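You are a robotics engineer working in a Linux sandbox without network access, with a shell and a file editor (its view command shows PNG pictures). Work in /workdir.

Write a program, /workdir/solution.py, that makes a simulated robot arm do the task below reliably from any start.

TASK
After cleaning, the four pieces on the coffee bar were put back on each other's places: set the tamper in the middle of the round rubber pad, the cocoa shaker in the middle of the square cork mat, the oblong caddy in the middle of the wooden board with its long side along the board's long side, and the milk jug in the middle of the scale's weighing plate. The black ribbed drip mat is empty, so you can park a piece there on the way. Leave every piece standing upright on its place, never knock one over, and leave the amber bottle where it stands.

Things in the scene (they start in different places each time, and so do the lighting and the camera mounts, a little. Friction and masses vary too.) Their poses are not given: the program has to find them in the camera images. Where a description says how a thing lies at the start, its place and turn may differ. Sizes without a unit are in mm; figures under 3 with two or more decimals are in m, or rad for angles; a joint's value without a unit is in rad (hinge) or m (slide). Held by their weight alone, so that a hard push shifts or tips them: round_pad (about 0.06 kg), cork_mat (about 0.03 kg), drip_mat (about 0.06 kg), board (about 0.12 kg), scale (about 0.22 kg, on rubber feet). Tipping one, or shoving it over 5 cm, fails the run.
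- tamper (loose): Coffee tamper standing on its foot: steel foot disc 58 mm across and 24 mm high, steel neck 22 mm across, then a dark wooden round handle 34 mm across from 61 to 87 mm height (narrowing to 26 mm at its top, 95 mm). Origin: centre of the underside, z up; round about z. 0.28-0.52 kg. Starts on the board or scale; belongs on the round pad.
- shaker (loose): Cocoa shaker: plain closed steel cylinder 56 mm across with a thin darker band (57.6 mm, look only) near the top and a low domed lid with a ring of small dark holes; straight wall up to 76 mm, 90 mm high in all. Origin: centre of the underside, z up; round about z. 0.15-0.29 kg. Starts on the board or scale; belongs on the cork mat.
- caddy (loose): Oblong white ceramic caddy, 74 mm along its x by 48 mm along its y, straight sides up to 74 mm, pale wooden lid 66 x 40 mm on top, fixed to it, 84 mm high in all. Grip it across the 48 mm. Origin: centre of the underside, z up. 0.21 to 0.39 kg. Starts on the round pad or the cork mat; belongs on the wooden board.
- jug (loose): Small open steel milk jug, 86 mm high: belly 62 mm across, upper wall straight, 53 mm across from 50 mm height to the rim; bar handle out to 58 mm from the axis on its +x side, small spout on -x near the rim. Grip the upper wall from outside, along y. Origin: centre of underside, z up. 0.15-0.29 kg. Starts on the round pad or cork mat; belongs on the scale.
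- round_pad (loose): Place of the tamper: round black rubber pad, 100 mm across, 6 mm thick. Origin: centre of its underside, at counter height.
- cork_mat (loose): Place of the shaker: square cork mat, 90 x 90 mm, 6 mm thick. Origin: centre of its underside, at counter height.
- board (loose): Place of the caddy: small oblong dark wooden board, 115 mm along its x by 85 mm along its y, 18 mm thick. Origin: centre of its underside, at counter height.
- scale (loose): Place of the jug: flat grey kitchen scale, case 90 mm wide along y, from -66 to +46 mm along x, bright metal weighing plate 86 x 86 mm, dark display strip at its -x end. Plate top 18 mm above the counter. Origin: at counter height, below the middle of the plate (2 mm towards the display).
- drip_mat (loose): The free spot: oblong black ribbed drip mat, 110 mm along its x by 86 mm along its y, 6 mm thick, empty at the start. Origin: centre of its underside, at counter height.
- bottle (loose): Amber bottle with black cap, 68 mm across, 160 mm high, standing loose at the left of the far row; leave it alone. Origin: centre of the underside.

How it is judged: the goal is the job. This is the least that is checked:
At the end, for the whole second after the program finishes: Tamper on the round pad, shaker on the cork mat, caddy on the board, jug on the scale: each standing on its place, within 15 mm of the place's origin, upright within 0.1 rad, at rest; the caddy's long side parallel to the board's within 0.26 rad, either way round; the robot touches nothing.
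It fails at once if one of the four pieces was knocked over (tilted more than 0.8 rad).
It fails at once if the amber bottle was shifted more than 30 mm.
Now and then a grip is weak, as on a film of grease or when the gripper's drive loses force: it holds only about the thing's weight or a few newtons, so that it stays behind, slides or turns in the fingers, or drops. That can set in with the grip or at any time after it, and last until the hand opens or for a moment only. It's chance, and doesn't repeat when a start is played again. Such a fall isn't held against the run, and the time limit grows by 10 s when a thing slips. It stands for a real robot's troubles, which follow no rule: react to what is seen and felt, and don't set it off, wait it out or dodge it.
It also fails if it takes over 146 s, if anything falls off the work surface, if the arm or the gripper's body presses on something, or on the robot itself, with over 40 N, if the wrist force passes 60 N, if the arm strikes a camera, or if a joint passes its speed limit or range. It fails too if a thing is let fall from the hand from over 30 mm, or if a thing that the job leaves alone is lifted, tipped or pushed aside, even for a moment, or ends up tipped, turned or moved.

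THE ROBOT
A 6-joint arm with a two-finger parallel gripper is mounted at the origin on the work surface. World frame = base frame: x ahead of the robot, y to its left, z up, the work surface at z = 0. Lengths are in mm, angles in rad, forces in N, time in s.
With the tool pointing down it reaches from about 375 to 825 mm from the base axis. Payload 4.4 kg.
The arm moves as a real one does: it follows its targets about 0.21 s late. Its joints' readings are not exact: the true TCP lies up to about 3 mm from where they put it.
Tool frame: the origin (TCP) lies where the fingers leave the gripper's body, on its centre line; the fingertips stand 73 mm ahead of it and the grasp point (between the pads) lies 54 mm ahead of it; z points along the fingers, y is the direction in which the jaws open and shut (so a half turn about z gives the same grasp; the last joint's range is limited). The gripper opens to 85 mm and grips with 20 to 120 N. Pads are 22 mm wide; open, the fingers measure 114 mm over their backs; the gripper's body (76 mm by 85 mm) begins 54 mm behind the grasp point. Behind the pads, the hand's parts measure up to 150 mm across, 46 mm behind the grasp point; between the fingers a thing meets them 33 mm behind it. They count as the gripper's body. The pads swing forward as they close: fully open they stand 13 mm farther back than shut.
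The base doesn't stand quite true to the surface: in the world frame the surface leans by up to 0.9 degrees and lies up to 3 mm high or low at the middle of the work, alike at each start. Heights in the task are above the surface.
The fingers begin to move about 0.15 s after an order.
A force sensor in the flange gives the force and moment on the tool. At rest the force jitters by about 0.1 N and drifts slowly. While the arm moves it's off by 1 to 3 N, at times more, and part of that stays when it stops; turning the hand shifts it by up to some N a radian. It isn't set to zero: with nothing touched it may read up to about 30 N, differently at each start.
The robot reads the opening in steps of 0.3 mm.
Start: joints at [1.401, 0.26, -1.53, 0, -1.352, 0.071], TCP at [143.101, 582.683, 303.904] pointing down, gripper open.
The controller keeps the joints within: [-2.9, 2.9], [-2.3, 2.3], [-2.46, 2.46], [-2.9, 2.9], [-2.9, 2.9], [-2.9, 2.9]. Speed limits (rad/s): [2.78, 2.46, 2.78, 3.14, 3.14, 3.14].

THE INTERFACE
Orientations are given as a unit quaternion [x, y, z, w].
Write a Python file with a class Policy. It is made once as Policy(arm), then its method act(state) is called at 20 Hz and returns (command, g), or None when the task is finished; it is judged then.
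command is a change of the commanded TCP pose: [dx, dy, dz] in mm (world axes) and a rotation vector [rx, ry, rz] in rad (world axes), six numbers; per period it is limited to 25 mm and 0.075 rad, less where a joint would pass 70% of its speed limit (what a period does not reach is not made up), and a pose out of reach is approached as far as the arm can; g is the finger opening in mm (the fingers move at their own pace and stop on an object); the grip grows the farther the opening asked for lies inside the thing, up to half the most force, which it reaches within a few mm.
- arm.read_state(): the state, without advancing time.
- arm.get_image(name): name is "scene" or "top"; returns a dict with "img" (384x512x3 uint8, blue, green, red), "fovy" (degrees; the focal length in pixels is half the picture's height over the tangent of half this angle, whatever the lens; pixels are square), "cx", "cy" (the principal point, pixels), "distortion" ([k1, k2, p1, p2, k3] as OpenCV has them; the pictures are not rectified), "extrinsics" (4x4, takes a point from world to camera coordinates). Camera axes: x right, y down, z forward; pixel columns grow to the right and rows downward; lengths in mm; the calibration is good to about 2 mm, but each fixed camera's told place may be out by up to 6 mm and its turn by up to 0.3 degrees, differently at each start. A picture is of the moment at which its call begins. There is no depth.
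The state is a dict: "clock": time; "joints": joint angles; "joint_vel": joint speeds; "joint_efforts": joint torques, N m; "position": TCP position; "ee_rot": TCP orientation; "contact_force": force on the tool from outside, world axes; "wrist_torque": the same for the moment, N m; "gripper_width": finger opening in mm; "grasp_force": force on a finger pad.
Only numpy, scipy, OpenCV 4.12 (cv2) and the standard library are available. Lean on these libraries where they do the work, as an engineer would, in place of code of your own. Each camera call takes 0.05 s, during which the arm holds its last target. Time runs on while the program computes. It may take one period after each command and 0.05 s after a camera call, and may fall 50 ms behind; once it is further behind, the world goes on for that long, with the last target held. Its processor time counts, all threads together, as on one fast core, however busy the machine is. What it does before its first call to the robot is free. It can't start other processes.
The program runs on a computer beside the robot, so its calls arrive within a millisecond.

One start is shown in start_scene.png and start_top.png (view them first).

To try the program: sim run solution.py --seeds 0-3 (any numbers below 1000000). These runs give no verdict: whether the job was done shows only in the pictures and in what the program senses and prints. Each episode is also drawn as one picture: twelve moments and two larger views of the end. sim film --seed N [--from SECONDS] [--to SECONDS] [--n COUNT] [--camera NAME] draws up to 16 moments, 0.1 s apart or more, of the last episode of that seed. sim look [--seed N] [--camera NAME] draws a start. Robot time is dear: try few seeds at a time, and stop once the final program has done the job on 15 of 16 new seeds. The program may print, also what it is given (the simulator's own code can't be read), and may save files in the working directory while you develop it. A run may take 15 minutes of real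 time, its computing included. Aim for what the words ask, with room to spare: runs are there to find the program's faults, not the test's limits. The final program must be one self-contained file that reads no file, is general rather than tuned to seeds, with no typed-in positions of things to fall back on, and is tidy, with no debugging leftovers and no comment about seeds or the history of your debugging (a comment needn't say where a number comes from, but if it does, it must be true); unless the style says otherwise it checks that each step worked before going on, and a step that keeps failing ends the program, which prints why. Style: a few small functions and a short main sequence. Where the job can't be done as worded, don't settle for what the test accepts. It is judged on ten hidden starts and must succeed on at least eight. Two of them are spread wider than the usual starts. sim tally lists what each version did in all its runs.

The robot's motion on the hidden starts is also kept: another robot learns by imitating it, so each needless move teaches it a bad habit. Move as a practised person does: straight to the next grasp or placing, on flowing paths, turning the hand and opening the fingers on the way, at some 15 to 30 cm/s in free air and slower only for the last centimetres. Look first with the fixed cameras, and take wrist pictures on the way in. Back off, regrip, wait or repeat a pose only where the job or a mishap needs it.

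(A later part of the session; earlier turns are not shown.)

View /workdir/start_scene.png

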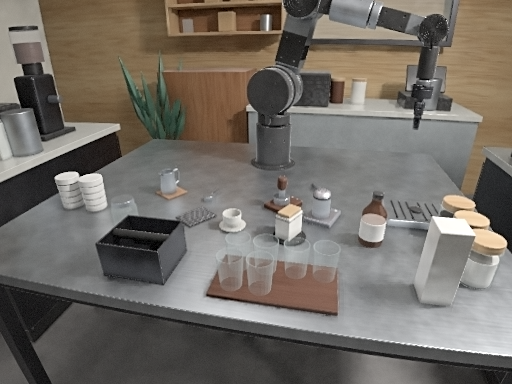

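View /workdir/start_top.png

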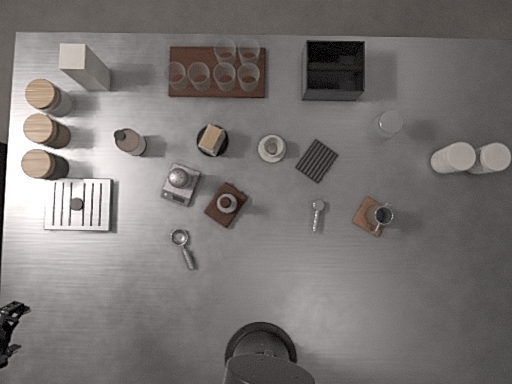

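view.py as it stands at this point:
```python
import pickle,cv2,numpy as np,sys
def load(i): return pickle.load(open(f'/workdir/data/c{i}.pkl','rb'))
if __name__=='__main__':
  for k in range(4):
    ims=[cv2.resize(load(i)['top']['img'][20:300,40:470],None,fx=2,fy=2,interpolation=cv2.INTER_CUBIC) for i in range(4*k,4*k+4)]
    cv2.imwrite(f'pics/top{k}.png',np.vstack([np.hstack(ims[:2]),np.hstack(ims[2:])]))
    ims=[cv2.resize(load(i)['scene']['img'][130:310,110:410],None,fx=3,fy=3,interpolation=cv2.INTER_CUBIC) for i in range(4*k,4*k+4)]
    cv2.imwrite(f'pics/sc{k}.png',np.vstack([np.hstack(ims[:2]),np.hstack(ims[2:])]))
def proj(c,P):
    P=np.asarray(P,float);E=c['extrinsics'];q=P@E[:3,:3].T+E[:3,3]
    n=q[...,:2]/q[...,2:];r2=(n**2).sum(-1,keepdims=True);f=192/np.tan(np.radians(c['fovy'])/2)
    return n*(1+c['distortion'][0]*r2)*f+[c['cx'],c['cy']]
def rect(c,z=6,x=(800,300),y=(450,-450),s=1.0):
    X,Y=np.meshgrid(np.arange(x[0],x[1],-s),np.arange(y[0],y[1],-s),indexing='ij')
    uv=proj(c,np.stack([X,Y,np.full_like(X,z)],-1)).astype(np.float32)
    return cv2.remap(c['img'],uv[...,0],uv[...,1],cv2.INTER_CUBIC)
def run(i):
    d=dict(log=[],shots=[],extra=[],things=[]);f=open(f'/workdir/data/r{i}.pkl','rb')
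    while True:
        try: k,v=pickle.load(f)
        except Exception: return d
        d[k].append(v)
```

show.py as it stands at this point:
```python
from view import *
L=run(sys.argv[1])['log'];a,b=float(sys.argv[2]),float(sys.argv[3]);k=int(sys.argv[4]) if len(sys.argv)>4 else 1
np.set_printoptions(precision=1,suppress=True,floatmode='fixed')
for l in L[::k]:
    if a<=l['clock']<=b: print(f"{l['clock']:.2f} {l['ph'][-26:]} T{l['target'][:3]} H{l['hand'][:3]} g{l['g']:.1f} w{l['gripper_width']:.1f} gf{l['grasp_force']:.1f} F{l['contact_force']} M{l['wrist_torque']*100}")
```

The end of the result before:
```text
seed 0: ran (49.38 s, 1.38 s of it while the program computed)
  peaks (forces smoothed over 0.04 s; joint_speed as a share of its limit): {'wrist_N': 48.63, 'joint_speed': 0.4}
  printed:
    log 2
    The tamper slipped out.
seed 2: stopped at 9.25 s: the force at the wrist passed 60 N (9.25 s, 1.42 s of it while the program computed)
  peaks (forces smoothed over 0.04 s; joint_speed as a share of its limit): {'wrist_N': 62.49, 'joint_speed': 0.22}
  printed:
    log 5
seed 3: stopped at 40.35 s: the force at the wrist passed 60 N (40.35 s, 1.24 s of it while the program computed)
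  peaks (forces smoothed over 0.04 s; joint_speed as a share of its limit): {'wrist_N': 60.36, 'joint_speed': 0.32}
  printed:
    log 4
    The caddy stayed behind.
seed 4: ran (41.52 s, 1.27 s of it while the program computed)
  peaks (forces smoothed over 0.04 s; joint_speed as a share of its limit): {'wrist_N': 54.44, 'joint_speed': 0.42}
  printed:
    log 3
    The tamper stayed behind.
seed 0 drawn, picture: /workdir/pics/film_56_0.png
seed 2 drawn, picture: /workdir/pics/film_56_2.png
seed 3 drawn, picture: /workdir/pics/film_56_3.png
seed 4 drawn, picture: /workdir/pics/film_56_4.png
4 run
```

```bash
cd /workdir; cat > plot.py <<'E'
from view import *
rows=[]
for r in sys.argv[1:]:
    L=run(r)['log'];im=np.full((380,1900,3),255,np.uint8);t=np.array([l['clock'] for l in L]);k=1880/max(t[-1],40)
    z0=L[0]['contact_force'][2]
    for v in range(0,70,20): cv2.line(im,(0,330-v*5),(1900,330-v*5),(220,220,220))
    for s in range(0,int(t[-1])+1,2): cv2.putText(im,str(s),(int(s*k),375),0,.4,(0,0,0))
    for f,c in ((lambda l:l['hand'][2]/4,(150,150,150)),(lambda l:l['contact_force'][2]-z0,(0,0,255)),(lambda l:l['grasp_force'],(255,0,0)),(lambda l:l['gripper_width']*.7,(0,170,0))):
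        cv2.polylines(im,[np.c_[t*k,330-5*np.array([f(l) for l in L])].astype(np.int32)],False,c,1,cv2.LINE_AA)
    last=None
    for l in L:
        n=l['ph'].split('/')[0]
        if n!=last: cv2.putText(im,n,(int(l['clock']*k),12),0,.45,(0,0,0))
        last=n
    cv2.putText(im,'r'+r,(0,30),0,.6,(0,0,0));rows.append(im)
cv2.imwrite('pics/p.png',np.vstack(rows))
E
python3 plot.py 2 5 4 3; python3 show.py 5 8.4 10; python3 show.py 4 39.6 41
```

View /workdir/pics/p.png

```text
8.42 caddy/carry T[ 340.9 -312.2   79.3] H[ 343.4 -307.8  123.7] g47.1 w47.8 gf28.8 F[  0.2  -4.0 -14.0] M[ 1.6 22.0 -4.5]
8.47 caddy/carry T[ 340.9 -312.2   74.9] H[ 344.1 -310.9  116.5] g47.1 w47.8 gf28.7 F[  0.7  -4.3 -13.5] M[ 1.3 14.8 -4.7]
8.52 caddy/carry T[ 340.9 -312.2   71.5] H[ 344.4 -312.7  108.8] g47.1 w47.8 gf28.7 F[ -0.2  -3.8 -13.5] M[ 2.6 12.8 -3.1]
8.57 caddy/carry T[ 340.9 -312.2   69.0] H[ 344.1 -313.4  101.0] g47.1 w47.8 gf28.8 F[  0.4  -3.4 -14.5] M[ 6.0 14.0 -4.2]
8.62 caddy/carry T[ 340.9 -312.2   67.3] H[ 343.6 -313.3   93.6] g47.1 w47.8 gf28.8 F[ -0.7  -3.7 -15.1] M[ 7.0 14.9 -5.3]
8.67 caddy/carry T[ 340.9 -312.2   66.3] H[ 342.9 -313.0   86.9] g47.1 w47.8 gf28.8 F[  0.4  -2.4 -14.2] M[ 7.5 14.5 -3.4]
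8.72 caddy/carry T[ 340.9 -312.2   65.7] H[ 342.1 -312.4   81.1] g47.1 w47.8 gf28.8 F[  0.2  -3.0 -15.3] M[ 9.0 16.4 -4.7]
8.77 caddy/carry T[ 340.9 -312.2   65.1] H[ 341.5 -311.9   76.4] g47.1 w47.8 gf28.8 F[ -0.6  -2.9 -14.9] M[10.3 16.9 -4.6]
8.82 caddy/carry T[ 340.9 -312.2   64.5] H[ 341.1 -311.6   73.0] g47.1 w47.8 gf28.8 F[  0.0  -3.1 -14.3] M[ 9.9 16.9 -3.4]
8.87 caddy/carry T[ 340.9 -312.2   63.9] H[ 341.0 -311.6   70.6] g47.1 w47.8 gf28.8 F[ -0.2  -2.2 -13.5] M[ 9.5 16.4 -3.4]
8.92 caddy/carry T[ 340.9 -312.2   63.3] H[ 341.2 -311.7   69.2] g47.1 w47.8 gf28.8 F[ -0.1  -2.9 -14.5] M[10.0 17.1 -4.2]
8.97 caddy/carry T[ 340.9 -312.2   62.7] H[ 341.5 -311.9   68.3] g47.1 w47.8 gf28.8 F[ -0.2  -2.5 -14.5] M[ 9.1 16.5 -3.8]
9.02 caddy/carry T[ 340.9 -312.2   62.1] H[ 341.8 -312.2   67.7] g47.1 w47.8 gf28.8 F[ -0.6  -2.8 -13.6] M[ 8.9 14.7 -4.4]
9.07 caddy/carry T[ 340.9 -312.2   61.5] H[ 342.0 -312.3   67.2] g47.1 w47.8 gf28.8 F[ -0.3  -2.8 -13.8] M[ 8.2 15.1 -3.6]
9.12 caddy/carry T[ 340.9 -312.2   60.9] H[ 342.1 -312.4   66.7] g47.1 w47.8 gf28.8 F[ -0.2  -2.3 -13.0] M[ 7.9 15.7 -3.9]
9.17 caddy/release/wait T[ 340.9 -312.2   60.9] H[ 342.1 -312.4   66.0] g76.7 w47.8 gf30.5 F[-1.2 -6.7  0.5] M[-31.0  54.4   0.4]
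9.22 caddy/release/wait T[ 340.9 -312.2   60.9] H[ 342.2 -312.7   65.7] g76.7 w47.8 gf38.1 F[ 2.7 -0.6 51.4] M[ 86.0  56.7 -14.2]
39.64 caddy/carry T[663.4 251.4  78.4] H[667.0 249.5  99.8] g47.1 w47.8 gf28.7 F[ 3.9  0.7 -2.5] M[ 0.7 -7.2 -1.8]
39.69 caddy/carry T[663.4 251.4  77.8] H[665.8 249.7  93.2] g47.1 w47.8 gf28.7 F[ 3.1 -0.2 -2.2] M[-0.0 -4.9 -1.2]
39.74 caddy/carry T[663.4 251.4  77.2] H[664.6 249.8  87.7] g47.1 w47.8 gf28.7 F[ 2.9 -0.3 -2.5] M[-0.0 -3.8 -1.1]
39.79 caddy/carry T[663.4 251.4  76.6] H[663.7 249.9  83.6] g47.1 w47.8 gf28.7 F[ 2.6 -0.9 -3.3] M[-1.0 -1.6 -1.8]
39.84 caddy/carry T[663.4 251.4  76.0] H[663.2 250.2  81.2] g47.1 w47.8 gf28.7 F[ 3.2 -0.7 -3.0] M[-2.3 -2.0 -1.8]
39.89 caddy/carry T[663.4 251.4  75.4] H[663.2 250.6  79.9] g47.1 w47.8 gf28.7 F[ 3.0 -0.5 -2.1] M[-0.3 -2.5 -1.6]
39.94 caddy/carry T[663.4 251.4  74.8] H[663.5 251.0  79.6] g47.1 w47.8 gf28.7 F[ 3.2 -0.9 -2.1] M[-1.0 -4.1 -1.4]
39.99 caddy/carry T[663.4 251.4  74.2] H[663.9 251.4  79.6] g47.1 w47.8 gf28.7 F[ 3.6 -1.0 -1.7] M[-1.5 -4.6 -2.4]
40.04 caddy/carry T[663.4 251.4  73.6] H[664.2 251.7  79.6] g47.1 w47.8 gf28.7 F[ 3.5 -0.8 -2.1] M[-1.1 -4.3 -1.9]
40.09 caddy/carry T[663.4 251.4  73.0] H[664.5 252.0  79.5] g47.1 w47.8 gf28.7 F[ 3.9 -0.7 -2.2] M[-0.6 -4.1 -2.2]
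40.14 caddy/carry T[663.4 251.4  72.4] H[664.6 252.2  79.0] g47.1 w47.8 gf28.7 F[ 3.7 -0.6 -2.0] M[-1.2 -4.3 -2.4]
40.19 caddy/carry T[663.4 251.4  71.8] H[664.6 252.2  78.2] g47.1 w47.8 gf28.7 F[ 3.1 -0.6 -1.7] M[-0.6 -4.5 -1.3]
40.24 caddy/release/wait T[663.4 251.4  71.8] H[664.5 252.2  77.2] g76.7 w47.8 gf32.5 F[ 7.8  2.4 29.2] M[ 55.6 -23.2  -5.3]
40.29 caddy/release/wait T[663.4 251.4  71.8] H[664.7 252.2  77.1] g76.7 w47.8 gf37.4 F[ 2.2 -0.9 65.9] M[61.9 89.0 -3.7]
```

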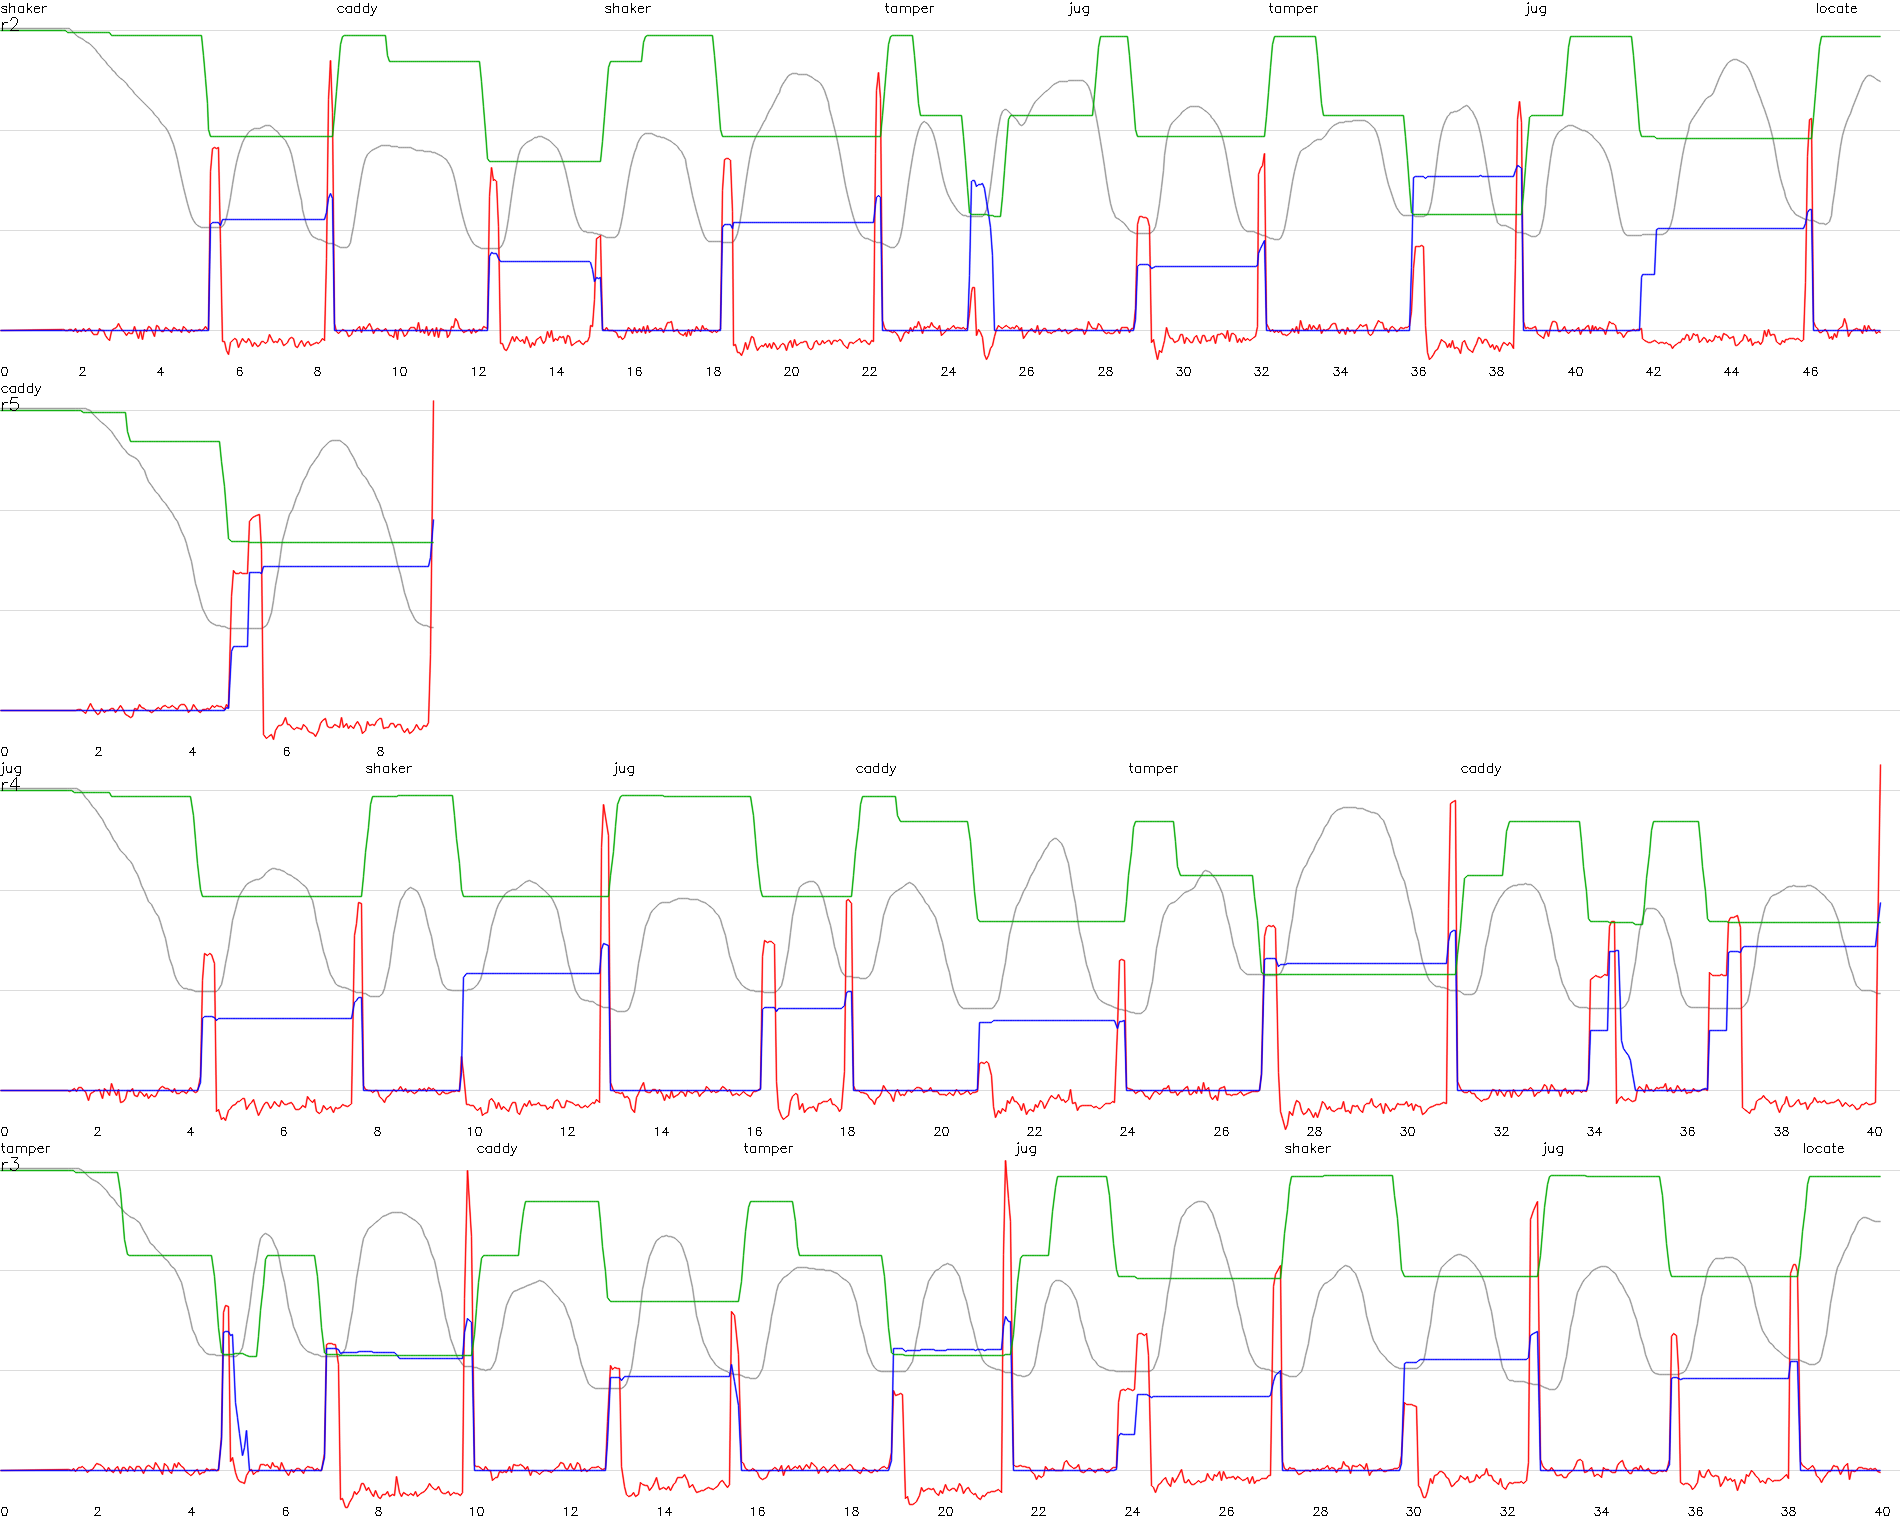

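```bash
cd /workdir; python3 show.py 2 24.45 25.5; echo; python3 show.py 3 4.6 5.5; echo; python3 show.py 4 34.2 35.0; python3 -c "
from view import *
for r in (2,3,4):
  d=run(r);last={}
  for n,sh,T in d['things']:
    for k,p in T.items():
      if k in last and last[k]!=p['at']: print(r,round(d['log'][n-1]['clock'],1),k,f\"{p['at']:.0f} d {p['at']-last[k]:.1f} s {p['score']:.2f}\") if p['score'] else 0
      last[k]=p['at']
"
```

```text
24.53 tamper/grip/wait T[ 647.8 -217.3   89.0] H[ 648.2 -217.5   92.5] g32.4 w61.4 gf0.0 F[  7.3   0.8 -11.8] M[ -4.1 -16.3  -5.1]
24.58 tamper/grip/wait T[ 647.8 -217.3   89.0] H[ 648.0 -217.4   91.7] g32.4 w55.4 gf0.0 F[  7.8   1.3 -11.8] M[ -4.1 -17.9  -5.1]
24.63 tamper/grip/wait T[ 647.8 -217.3   89.0] H[ 648.1 -217.3   91.2] g32.4 w48.3 gf0.0 F[  7.4   1.4 -12.2] M[ -3.9 -17.9  -4.5]
24.68 tamper/grip/wait T[ 647.8 -217.3   89.0] H[ 648.1 -217.3   91.0] g32.4 w40.7 gf0.0 F[  7.1   1.5 -11.7] M[ -3.4 -16.7  -4.8]
24.73 tamper/grip/wait T[ 647.8 -217.3   89.0] H[ 648.2 -217.2   90.8] g32.4 w33.6 gf10.8 F[ 7.7  3.0 -8.9] M[ 50.2 -43.2  -5.1]
24.78 tamper/carry T[ 647.8 -217.3   90.0] H[ 648.2 -217.2   90.8] g32.4 w33.0 gf29.8 F[ 7.0  2.1 -4.7] M[ -7.3 -12.7  -5.6]
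24.83 tamper/carry T[ 647.8 -217.3   93.0] H[ 648.2 -217.2   90.8] g32.4 w33.0 gf29.8 F[ 7.2  2.2 -3.7] M[ -9.9 -13.1  -6.4]
24.88 tamper/carry T[ 647.8 -217.3   98.0] H[ 648.3 -217.1   90.8] g32.4 w33.0 gf29.8 F[ 7.5  2.0 -3.7] M[-10.9 -12.5  -6.2]
24.93 tamper/carry T[ 647.8 -217.3  104.9] H[ 648.2 -217.1   90.7] g32.4 w33.0 gf28.6 F[  9.1   4.6 -13.3] M[ 42.3 -44.6  -4.5]
24.98 tamper/carry T[ 647.8 -217.3  113.8] H[ 648.2 -217.1   90.7] g32.4 w33.0 gf29.1 F[  7.3   0.8 -12.1] M[ -9.0 -18.9  -4.4]
25.03 tamper/carry T[ 647.8 -217.2  124.6] H[ 648.2 -217.1   90.7] g32.4 w33.0 gf29.1 F[  7.5   1.0 -12.7] M[ -4.7 -20.8  -5.6]
25.08 tamper/carry T[ 647.4 -216.5  136.6] H[ 647.1 -216.8   91.0] g32.4 w33.0 gf29.2 F[ 10.5   2.1 -13.7] M[ 15.0 -67.1  -8.6]
25.13 tamper/carry T[ 646.2 -213.8  146.5] H[ 644.4 -216.1   92.6] g32.4 w33.0 gf28.2 F[  7.8   0.3 -17.1] M[-13.0 -21.0  -5.0]
25.18 tamper/carry T[ 643.6 -208.1  153.5] H[ 642.0 -215.5   96.7] g32.4 w33.0 gf25.7 F[  6.6   0.2 -18.1] M[ -8.8 -12.9  -6.1]
25.23 tamper/carry T[ 639.4 -199.2  158.6] H[ 641.2 -215.2  104.3] g32.4 w32.8 gf23.2 F[  7.7  -1.2 -17.3] M[-11.9 -11.8  -5.6]
25.28 tamper/carry T[ 634.3 -188.0  162.9] H[ 642.0 -214.8  115.2] g32.4 w32.8 gf20.4 F[  7.0  -0.4 -15.8] M[-10.3 -12.0  -4.3]
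25.33 tamper/carry T[ 628.7 -175.9  167.1] H[ 643.6 -213.5  127.8] g32.4 w32.8 gf14.9 F[  6.5  -0.8 -15.3] M[-13.7 -16.4  -4.6]
25.38 tamper/release/wait T[ 628.7 -175.9  167.1] H[ 644.9 -210.4  140.5] g61.4 w32.5 gf0.0 F[  6.2   0.3 -13.5] M[-11.2 -18.3  -4.6]
25.43 tamper/release/wait T[ 628.7 -175.9  167.1] H[ 646.1 -205.3  153.0] g61.4 w32.5 gf0.0 F[  7.4   0.3 -12.1] M[-11.5 -19.9  -3.5]
25.48 tamper/release/wait T[ 628.7 -175.9  167.1] H[ 645.5 -198.3  163.1] g61.4 w32.5 gf0.0 F[  8.6   0.9 -11.3] M[ -7.3 -21.3  -5.0]

4.62 tamper/grip/wait T[579.6 216.0  89.0] H[580.2 216.8  91.9] g32.4 w48.3 gf0.0 F[-8.7 -0.4 -2.7] M[ 1.4 27.9 -8.8]
4.67 tamper/grip/wait T[579.6 216.0  89.0] H[580.3 216.7  91.7] g32.4 w40.7 gf0.0 F[-8.5 -0.5 -2.7] M[ 1.9 28.5 -9.6]
4.72 tamper/grip/wait T[579.6 216.0  89.0] H[580.3 216.6  91.4] g32.4 w33.6 gf6.1 F[-1.4 -2.7  4.1] M[-23.4 -63.0 -10.7]
4.77 tamper/carry T[579.6 216.0  90.1] H[580.4 216.7  91.3] g32.4 w33.0 gf27.5 F[-7.6 -3.9 28.9] M[-40.6  32.5  -9.5]
4.82 tamper/carry T[579.6 216.0  93.1] H[580.4 216.7  91.3] g32.4 w33.0 gf27.6 F[-7.4 -3.8 30.2] M[-40.5  31.4  -9.6]
4.87 tamper/carry T[579.6 216.0  98.1] H[580.4 216.7  91.3] g32.4 w33.0 gf27.6 F[-7.3 -3.6 30.1] M[-38.6  32.3  -9.6]
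4.92 tamper/carry T[579.6 216.0 105.1] H[580.2 216.6  91.1] g32.4 w33.0 gf26.9 F[-8.4 -0.0 -0.9] M[  4.7  29.7 -10.9]
4.97 tamper/carry T[579.6 216.0 114.1] H[580.2 216.6  91.1] g32.4 w33.0 gf27.0 F[-8.2 -0.2 -0.1] M[  7.1  23.3 -11.8]
5.02 tamper/carry T[579.6 215.9 125.1] H[580.2 216.6  91.1] g32.4 w33.3 gf13.5 F[-8.0 -0.1 -3.2] M[  8.0  25.2 -10.3]
5.07 tamper/carry T[579.4 215.5 138.1] H[578.9 216.1  91.5] g32.4 w33.3 gf10.5 F[-6.8  0.7 -4.4] M[  5.5  -5.5 -10.2]
5.12 tamper/carry T[578.4 213.4 151.7] H[576.2 214.8  93.3] g32.4 w33.3 gf7.2 F[-7.7 -1.0 -5.0] M[  2.8  20.2 -10.6]
5.17 tamper/carry T[576.1 208.6 164.4] H[574.0 213.8  97.6] g32.4 w33.3 gf2.9 F[-7.6 -0.4 -5.2] M[-0.5 17.4 -8.8]
5.22 tamper/carry T[572.9 201.7 175.7] H[573.2 213.4 105.7] g32.4 w33.0 gf4.6 F[-7.3 -1.0 -5.3] M[-1.6 13.5 -9.1]
5.27 tamper/carry T[569.2 193.8 183.8] H[573.7 213.0 116.8] g32.4 w32.8 gf7.9 F[-8.8 -0.5 -3.8] M[ 9.3 48.0 -8.4]
5.32 tamper/release/wait T[569.2 193.8 183.8] H[574.3 211.9 129.6] g61.4 w32.5 gf0.0 F[-8.1 -0.1 -2.8] M[ 6.6 24.8 -9.8]
5.37 tamper/release/wait T[569.2 193.8 183.8] H[574.4 209.7 142.9] g61.4 w32.5 gf0.0 F[-9.6  0.8 -2.6] M[ 7.1 24.6 -9.0]
5.42 tamper/release/wait T[569.2 193.8 183.8] H[574.0 206.1 155.6] g61.4 w32.5 gf0.0 F[-9.5 -0.2 -3.6] M[ 1.4 30.1 -9.5]
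5.47 tamper/release/wait T[569.2 193.8 183.8] H[574.1 202.8 167.7] g61.4 w32.5 gf0.0 F[-9.4 -1.1 -2.9] M[-0.3 27.8 -9.4]

34.24 caddy/grip/wait T[ 678.7 -122.7   63.0] H[ 679.4 -122.9   65.4] g47.7 w48.0 gf11.9 F[ 0.2  0.4 23.4] M[-3.6 80.9 -6.4]
34.29 caddy/grip/wait T[ 678.7 -122.7   63.0] H[ 679.4 -122.8   65.5] g47.1 w48.0 gf11.9 F[ 0.3  0.3 23.2] M[-3.5 81.3 -6.9]
34.34 caddy/grip/wait T[ 678.7 -122.7   63.0] H[ 679.4 -122.8   65.5] g47.1 w48.0 gf11.9 F[ 0.3  0.6 23.5] M[-3.8 81.1 -6.4]
34.39 caddy/grip/wait T[ 678.7 -122.7   63.0] H[ 679.4 -122.8   65.4] g47.1 w48.0 gf11.9 F[ 0.1  0.2 23.8] M[-4.1 81.1 -5.7]
34.44 caddy/grip/wait T[ 678.7 -122.7   63.0] H[ 679.4 -122.9   65.4] g47.1 w48.0 gf11.9 F[ 0.0  0.4 23.6] M[-4.2 80.8 -6.3]
34.49 caddy/carry T[ 678.7 -122.7   64.0] H[ 679.4 -122.8   65.5] g47.1 w47.8 gf27.6 F[-2.8  1.6 33.3] M[ 11.5 164.5  -9.9]
34.54 caddy/carry T[ 678.7 -122.7   67.0] H[ 679.4 -122.8   65.5] g47.1 w47.8 gf27.7 F[-2.5  1.8 34.5] M[ 11.7 166.8 -10.2]
34.59 caddy/carry T[ 678.7 -122.7   72.0] H[ 679.4 -122.8   65.5] g47.1 w47.8 gf27.7 F[-2.6  1.6 34.3] M[ 12.2 166.5  -9.6]
34.64 caddy/carry T[ 678.7 -122.7   78.9] H[ 679.4 -122.8   65.3] g47.1 w47.8 gf27.8 F[ 4.3 -0.3 -2.0] M[ -2.2 -15.0  -2.9]
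34.69 caddy/carry T[ 678.7 -122.7   87.7] H[ 679.3 -122.8   65.3] g47.1 w47.8 gf28.0 F[ 3.5 -0.1 -1.1] M[ 1.3 -1.3 -3.6]
34.74 caddy/carry T[ 678.7 -122.7   98.5] H[ 679.3 -122.8   65.3] g47.1 w47.8 gf9.9 F[ 3.8  0.0 -0.5] M[ 0.2 -2.7 -1.9]
34.79 caddy/carry T[ 678.7 -122.6  111.3] H[ 678.4 -122.7   65.6] g47.1 w47.8 gf8.3 F[ 4.9  0.3 -1.2] M[ -0.1 -20.2  -2.6]
34.84 caddy/carry T[ 678.7 -121.9  123.4] H[ 675.9 -122.4   67.4] g47.1 w47.8 gf7.8 F[ 3.8  0.1 -1.4] M[  2.8 -19.8  -3.3]
34.89 caddy/carry T[ 678.6 -119.2  133.0] H[ 673.5 -122.1   71.5] g47.1 w47.8 gf6.8 F[ 4.6  0.8 -1.0] M[  2.0 -15.6  -4.0]
34.94 caddy/carry T[ 678.3 -113.2  139.0] H[ 672.1 -122.0   78.9] g47.1 w47.8 gf5.9 F[ 3.6  0.5 -1.4] M[  1.6 -10.9  -3.0]
34.99 caddy/carry T[ 677.9 -104.3  142.2] H[ 672.3 -121.8   89.7] g47.1 w47.8 gf3.4 F[ 2.9  0.1 -1.5] M[-2.8 10.0 -1.9]
2 12.5 board 444-55j d -0.8+0.0j s 0.91
2 12.5 shaker 392+343j d 1.5-0.8j s 0.49
2 18.4 cork_mat 476-279j d -0.1+0.2j s 0.80
2 18.4 caddy 448-55j d 2.1-0.1j s 0.52
2 24.8 drip_mat 389+344j d 0.0+0.8j s 0.97
2 27.3 tamper 635-210j d -9.7+0.7j s 0.79
2 29.1 scale 643-222j d 0.0-0.2j s 0.71
2 29.1 shaker 475-282j d -2.3-2.2j s 0.51
2 36.1 round_pad 684+77j d 0.7-0.8j s 1.03
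2 36.1 jug 391+348j d 0.8+3.0j s 0.85
2 42.3 scale 643-225j d 0.0-3.0j s 0.77
2 42.3 tamper 684+75j d -0.9-2.3j s 0.65
2 48.0 jug 644-226j d 0.0-1.5j s 0.77
3 15.9 tamper 385-201j d 0.8+0.0j s 0.75
3 19.1 board 569+221j d 0.0+1.5j s 0.89
3 19.1 round_pad 456-8j d -0.8+0.0j s 1.04
3 19.1 caddy 569+218j d -0.8-2.3j s 0.53
3 24.3 drip_mat 382-211j d -0.7-9.0j s 0.85
3 27.4 tamper 457-10j d 0.7-2.2j s 0.94
3 30.0 cork_mat 582+55j d 0.8-0.7j s 0.73
3 32.9 jug 381-210j d -2.3+0.7j s 0.86
3 35.7 scale 661-226j d -2.2-3.0j s 0.81
3 35.7 shaker 586+54j d 2.7-1.5j s 0.54
3 40.1 jug 661-228j d -1.4-2.2j s 0.69
4 9.9 cork_mat 505+307j d -2.8+0.7j s 0.77
4 13.1 jug 673-122j d 0.0-3.8j s 0.84
4 16.3 shaker 508+311j d 2.2+3.7j s 0.54
4 21.0 drip_mat 675-124j d 3.1-6.0j s 0.74
4 21.0 scale 526-84j d 1.4-2.3j s 0.71
4 21.0 jug 525-84j d 0.7-1.5j s 0.72
4 27.1 round_pad 433-370j d 1.5+0.0j s 1.05
4 27.1 caddy 679-123j d 3.0+1.5j s 0.51
4 34.5 board 663+251j d -0.9+0.1j s 0.71
```

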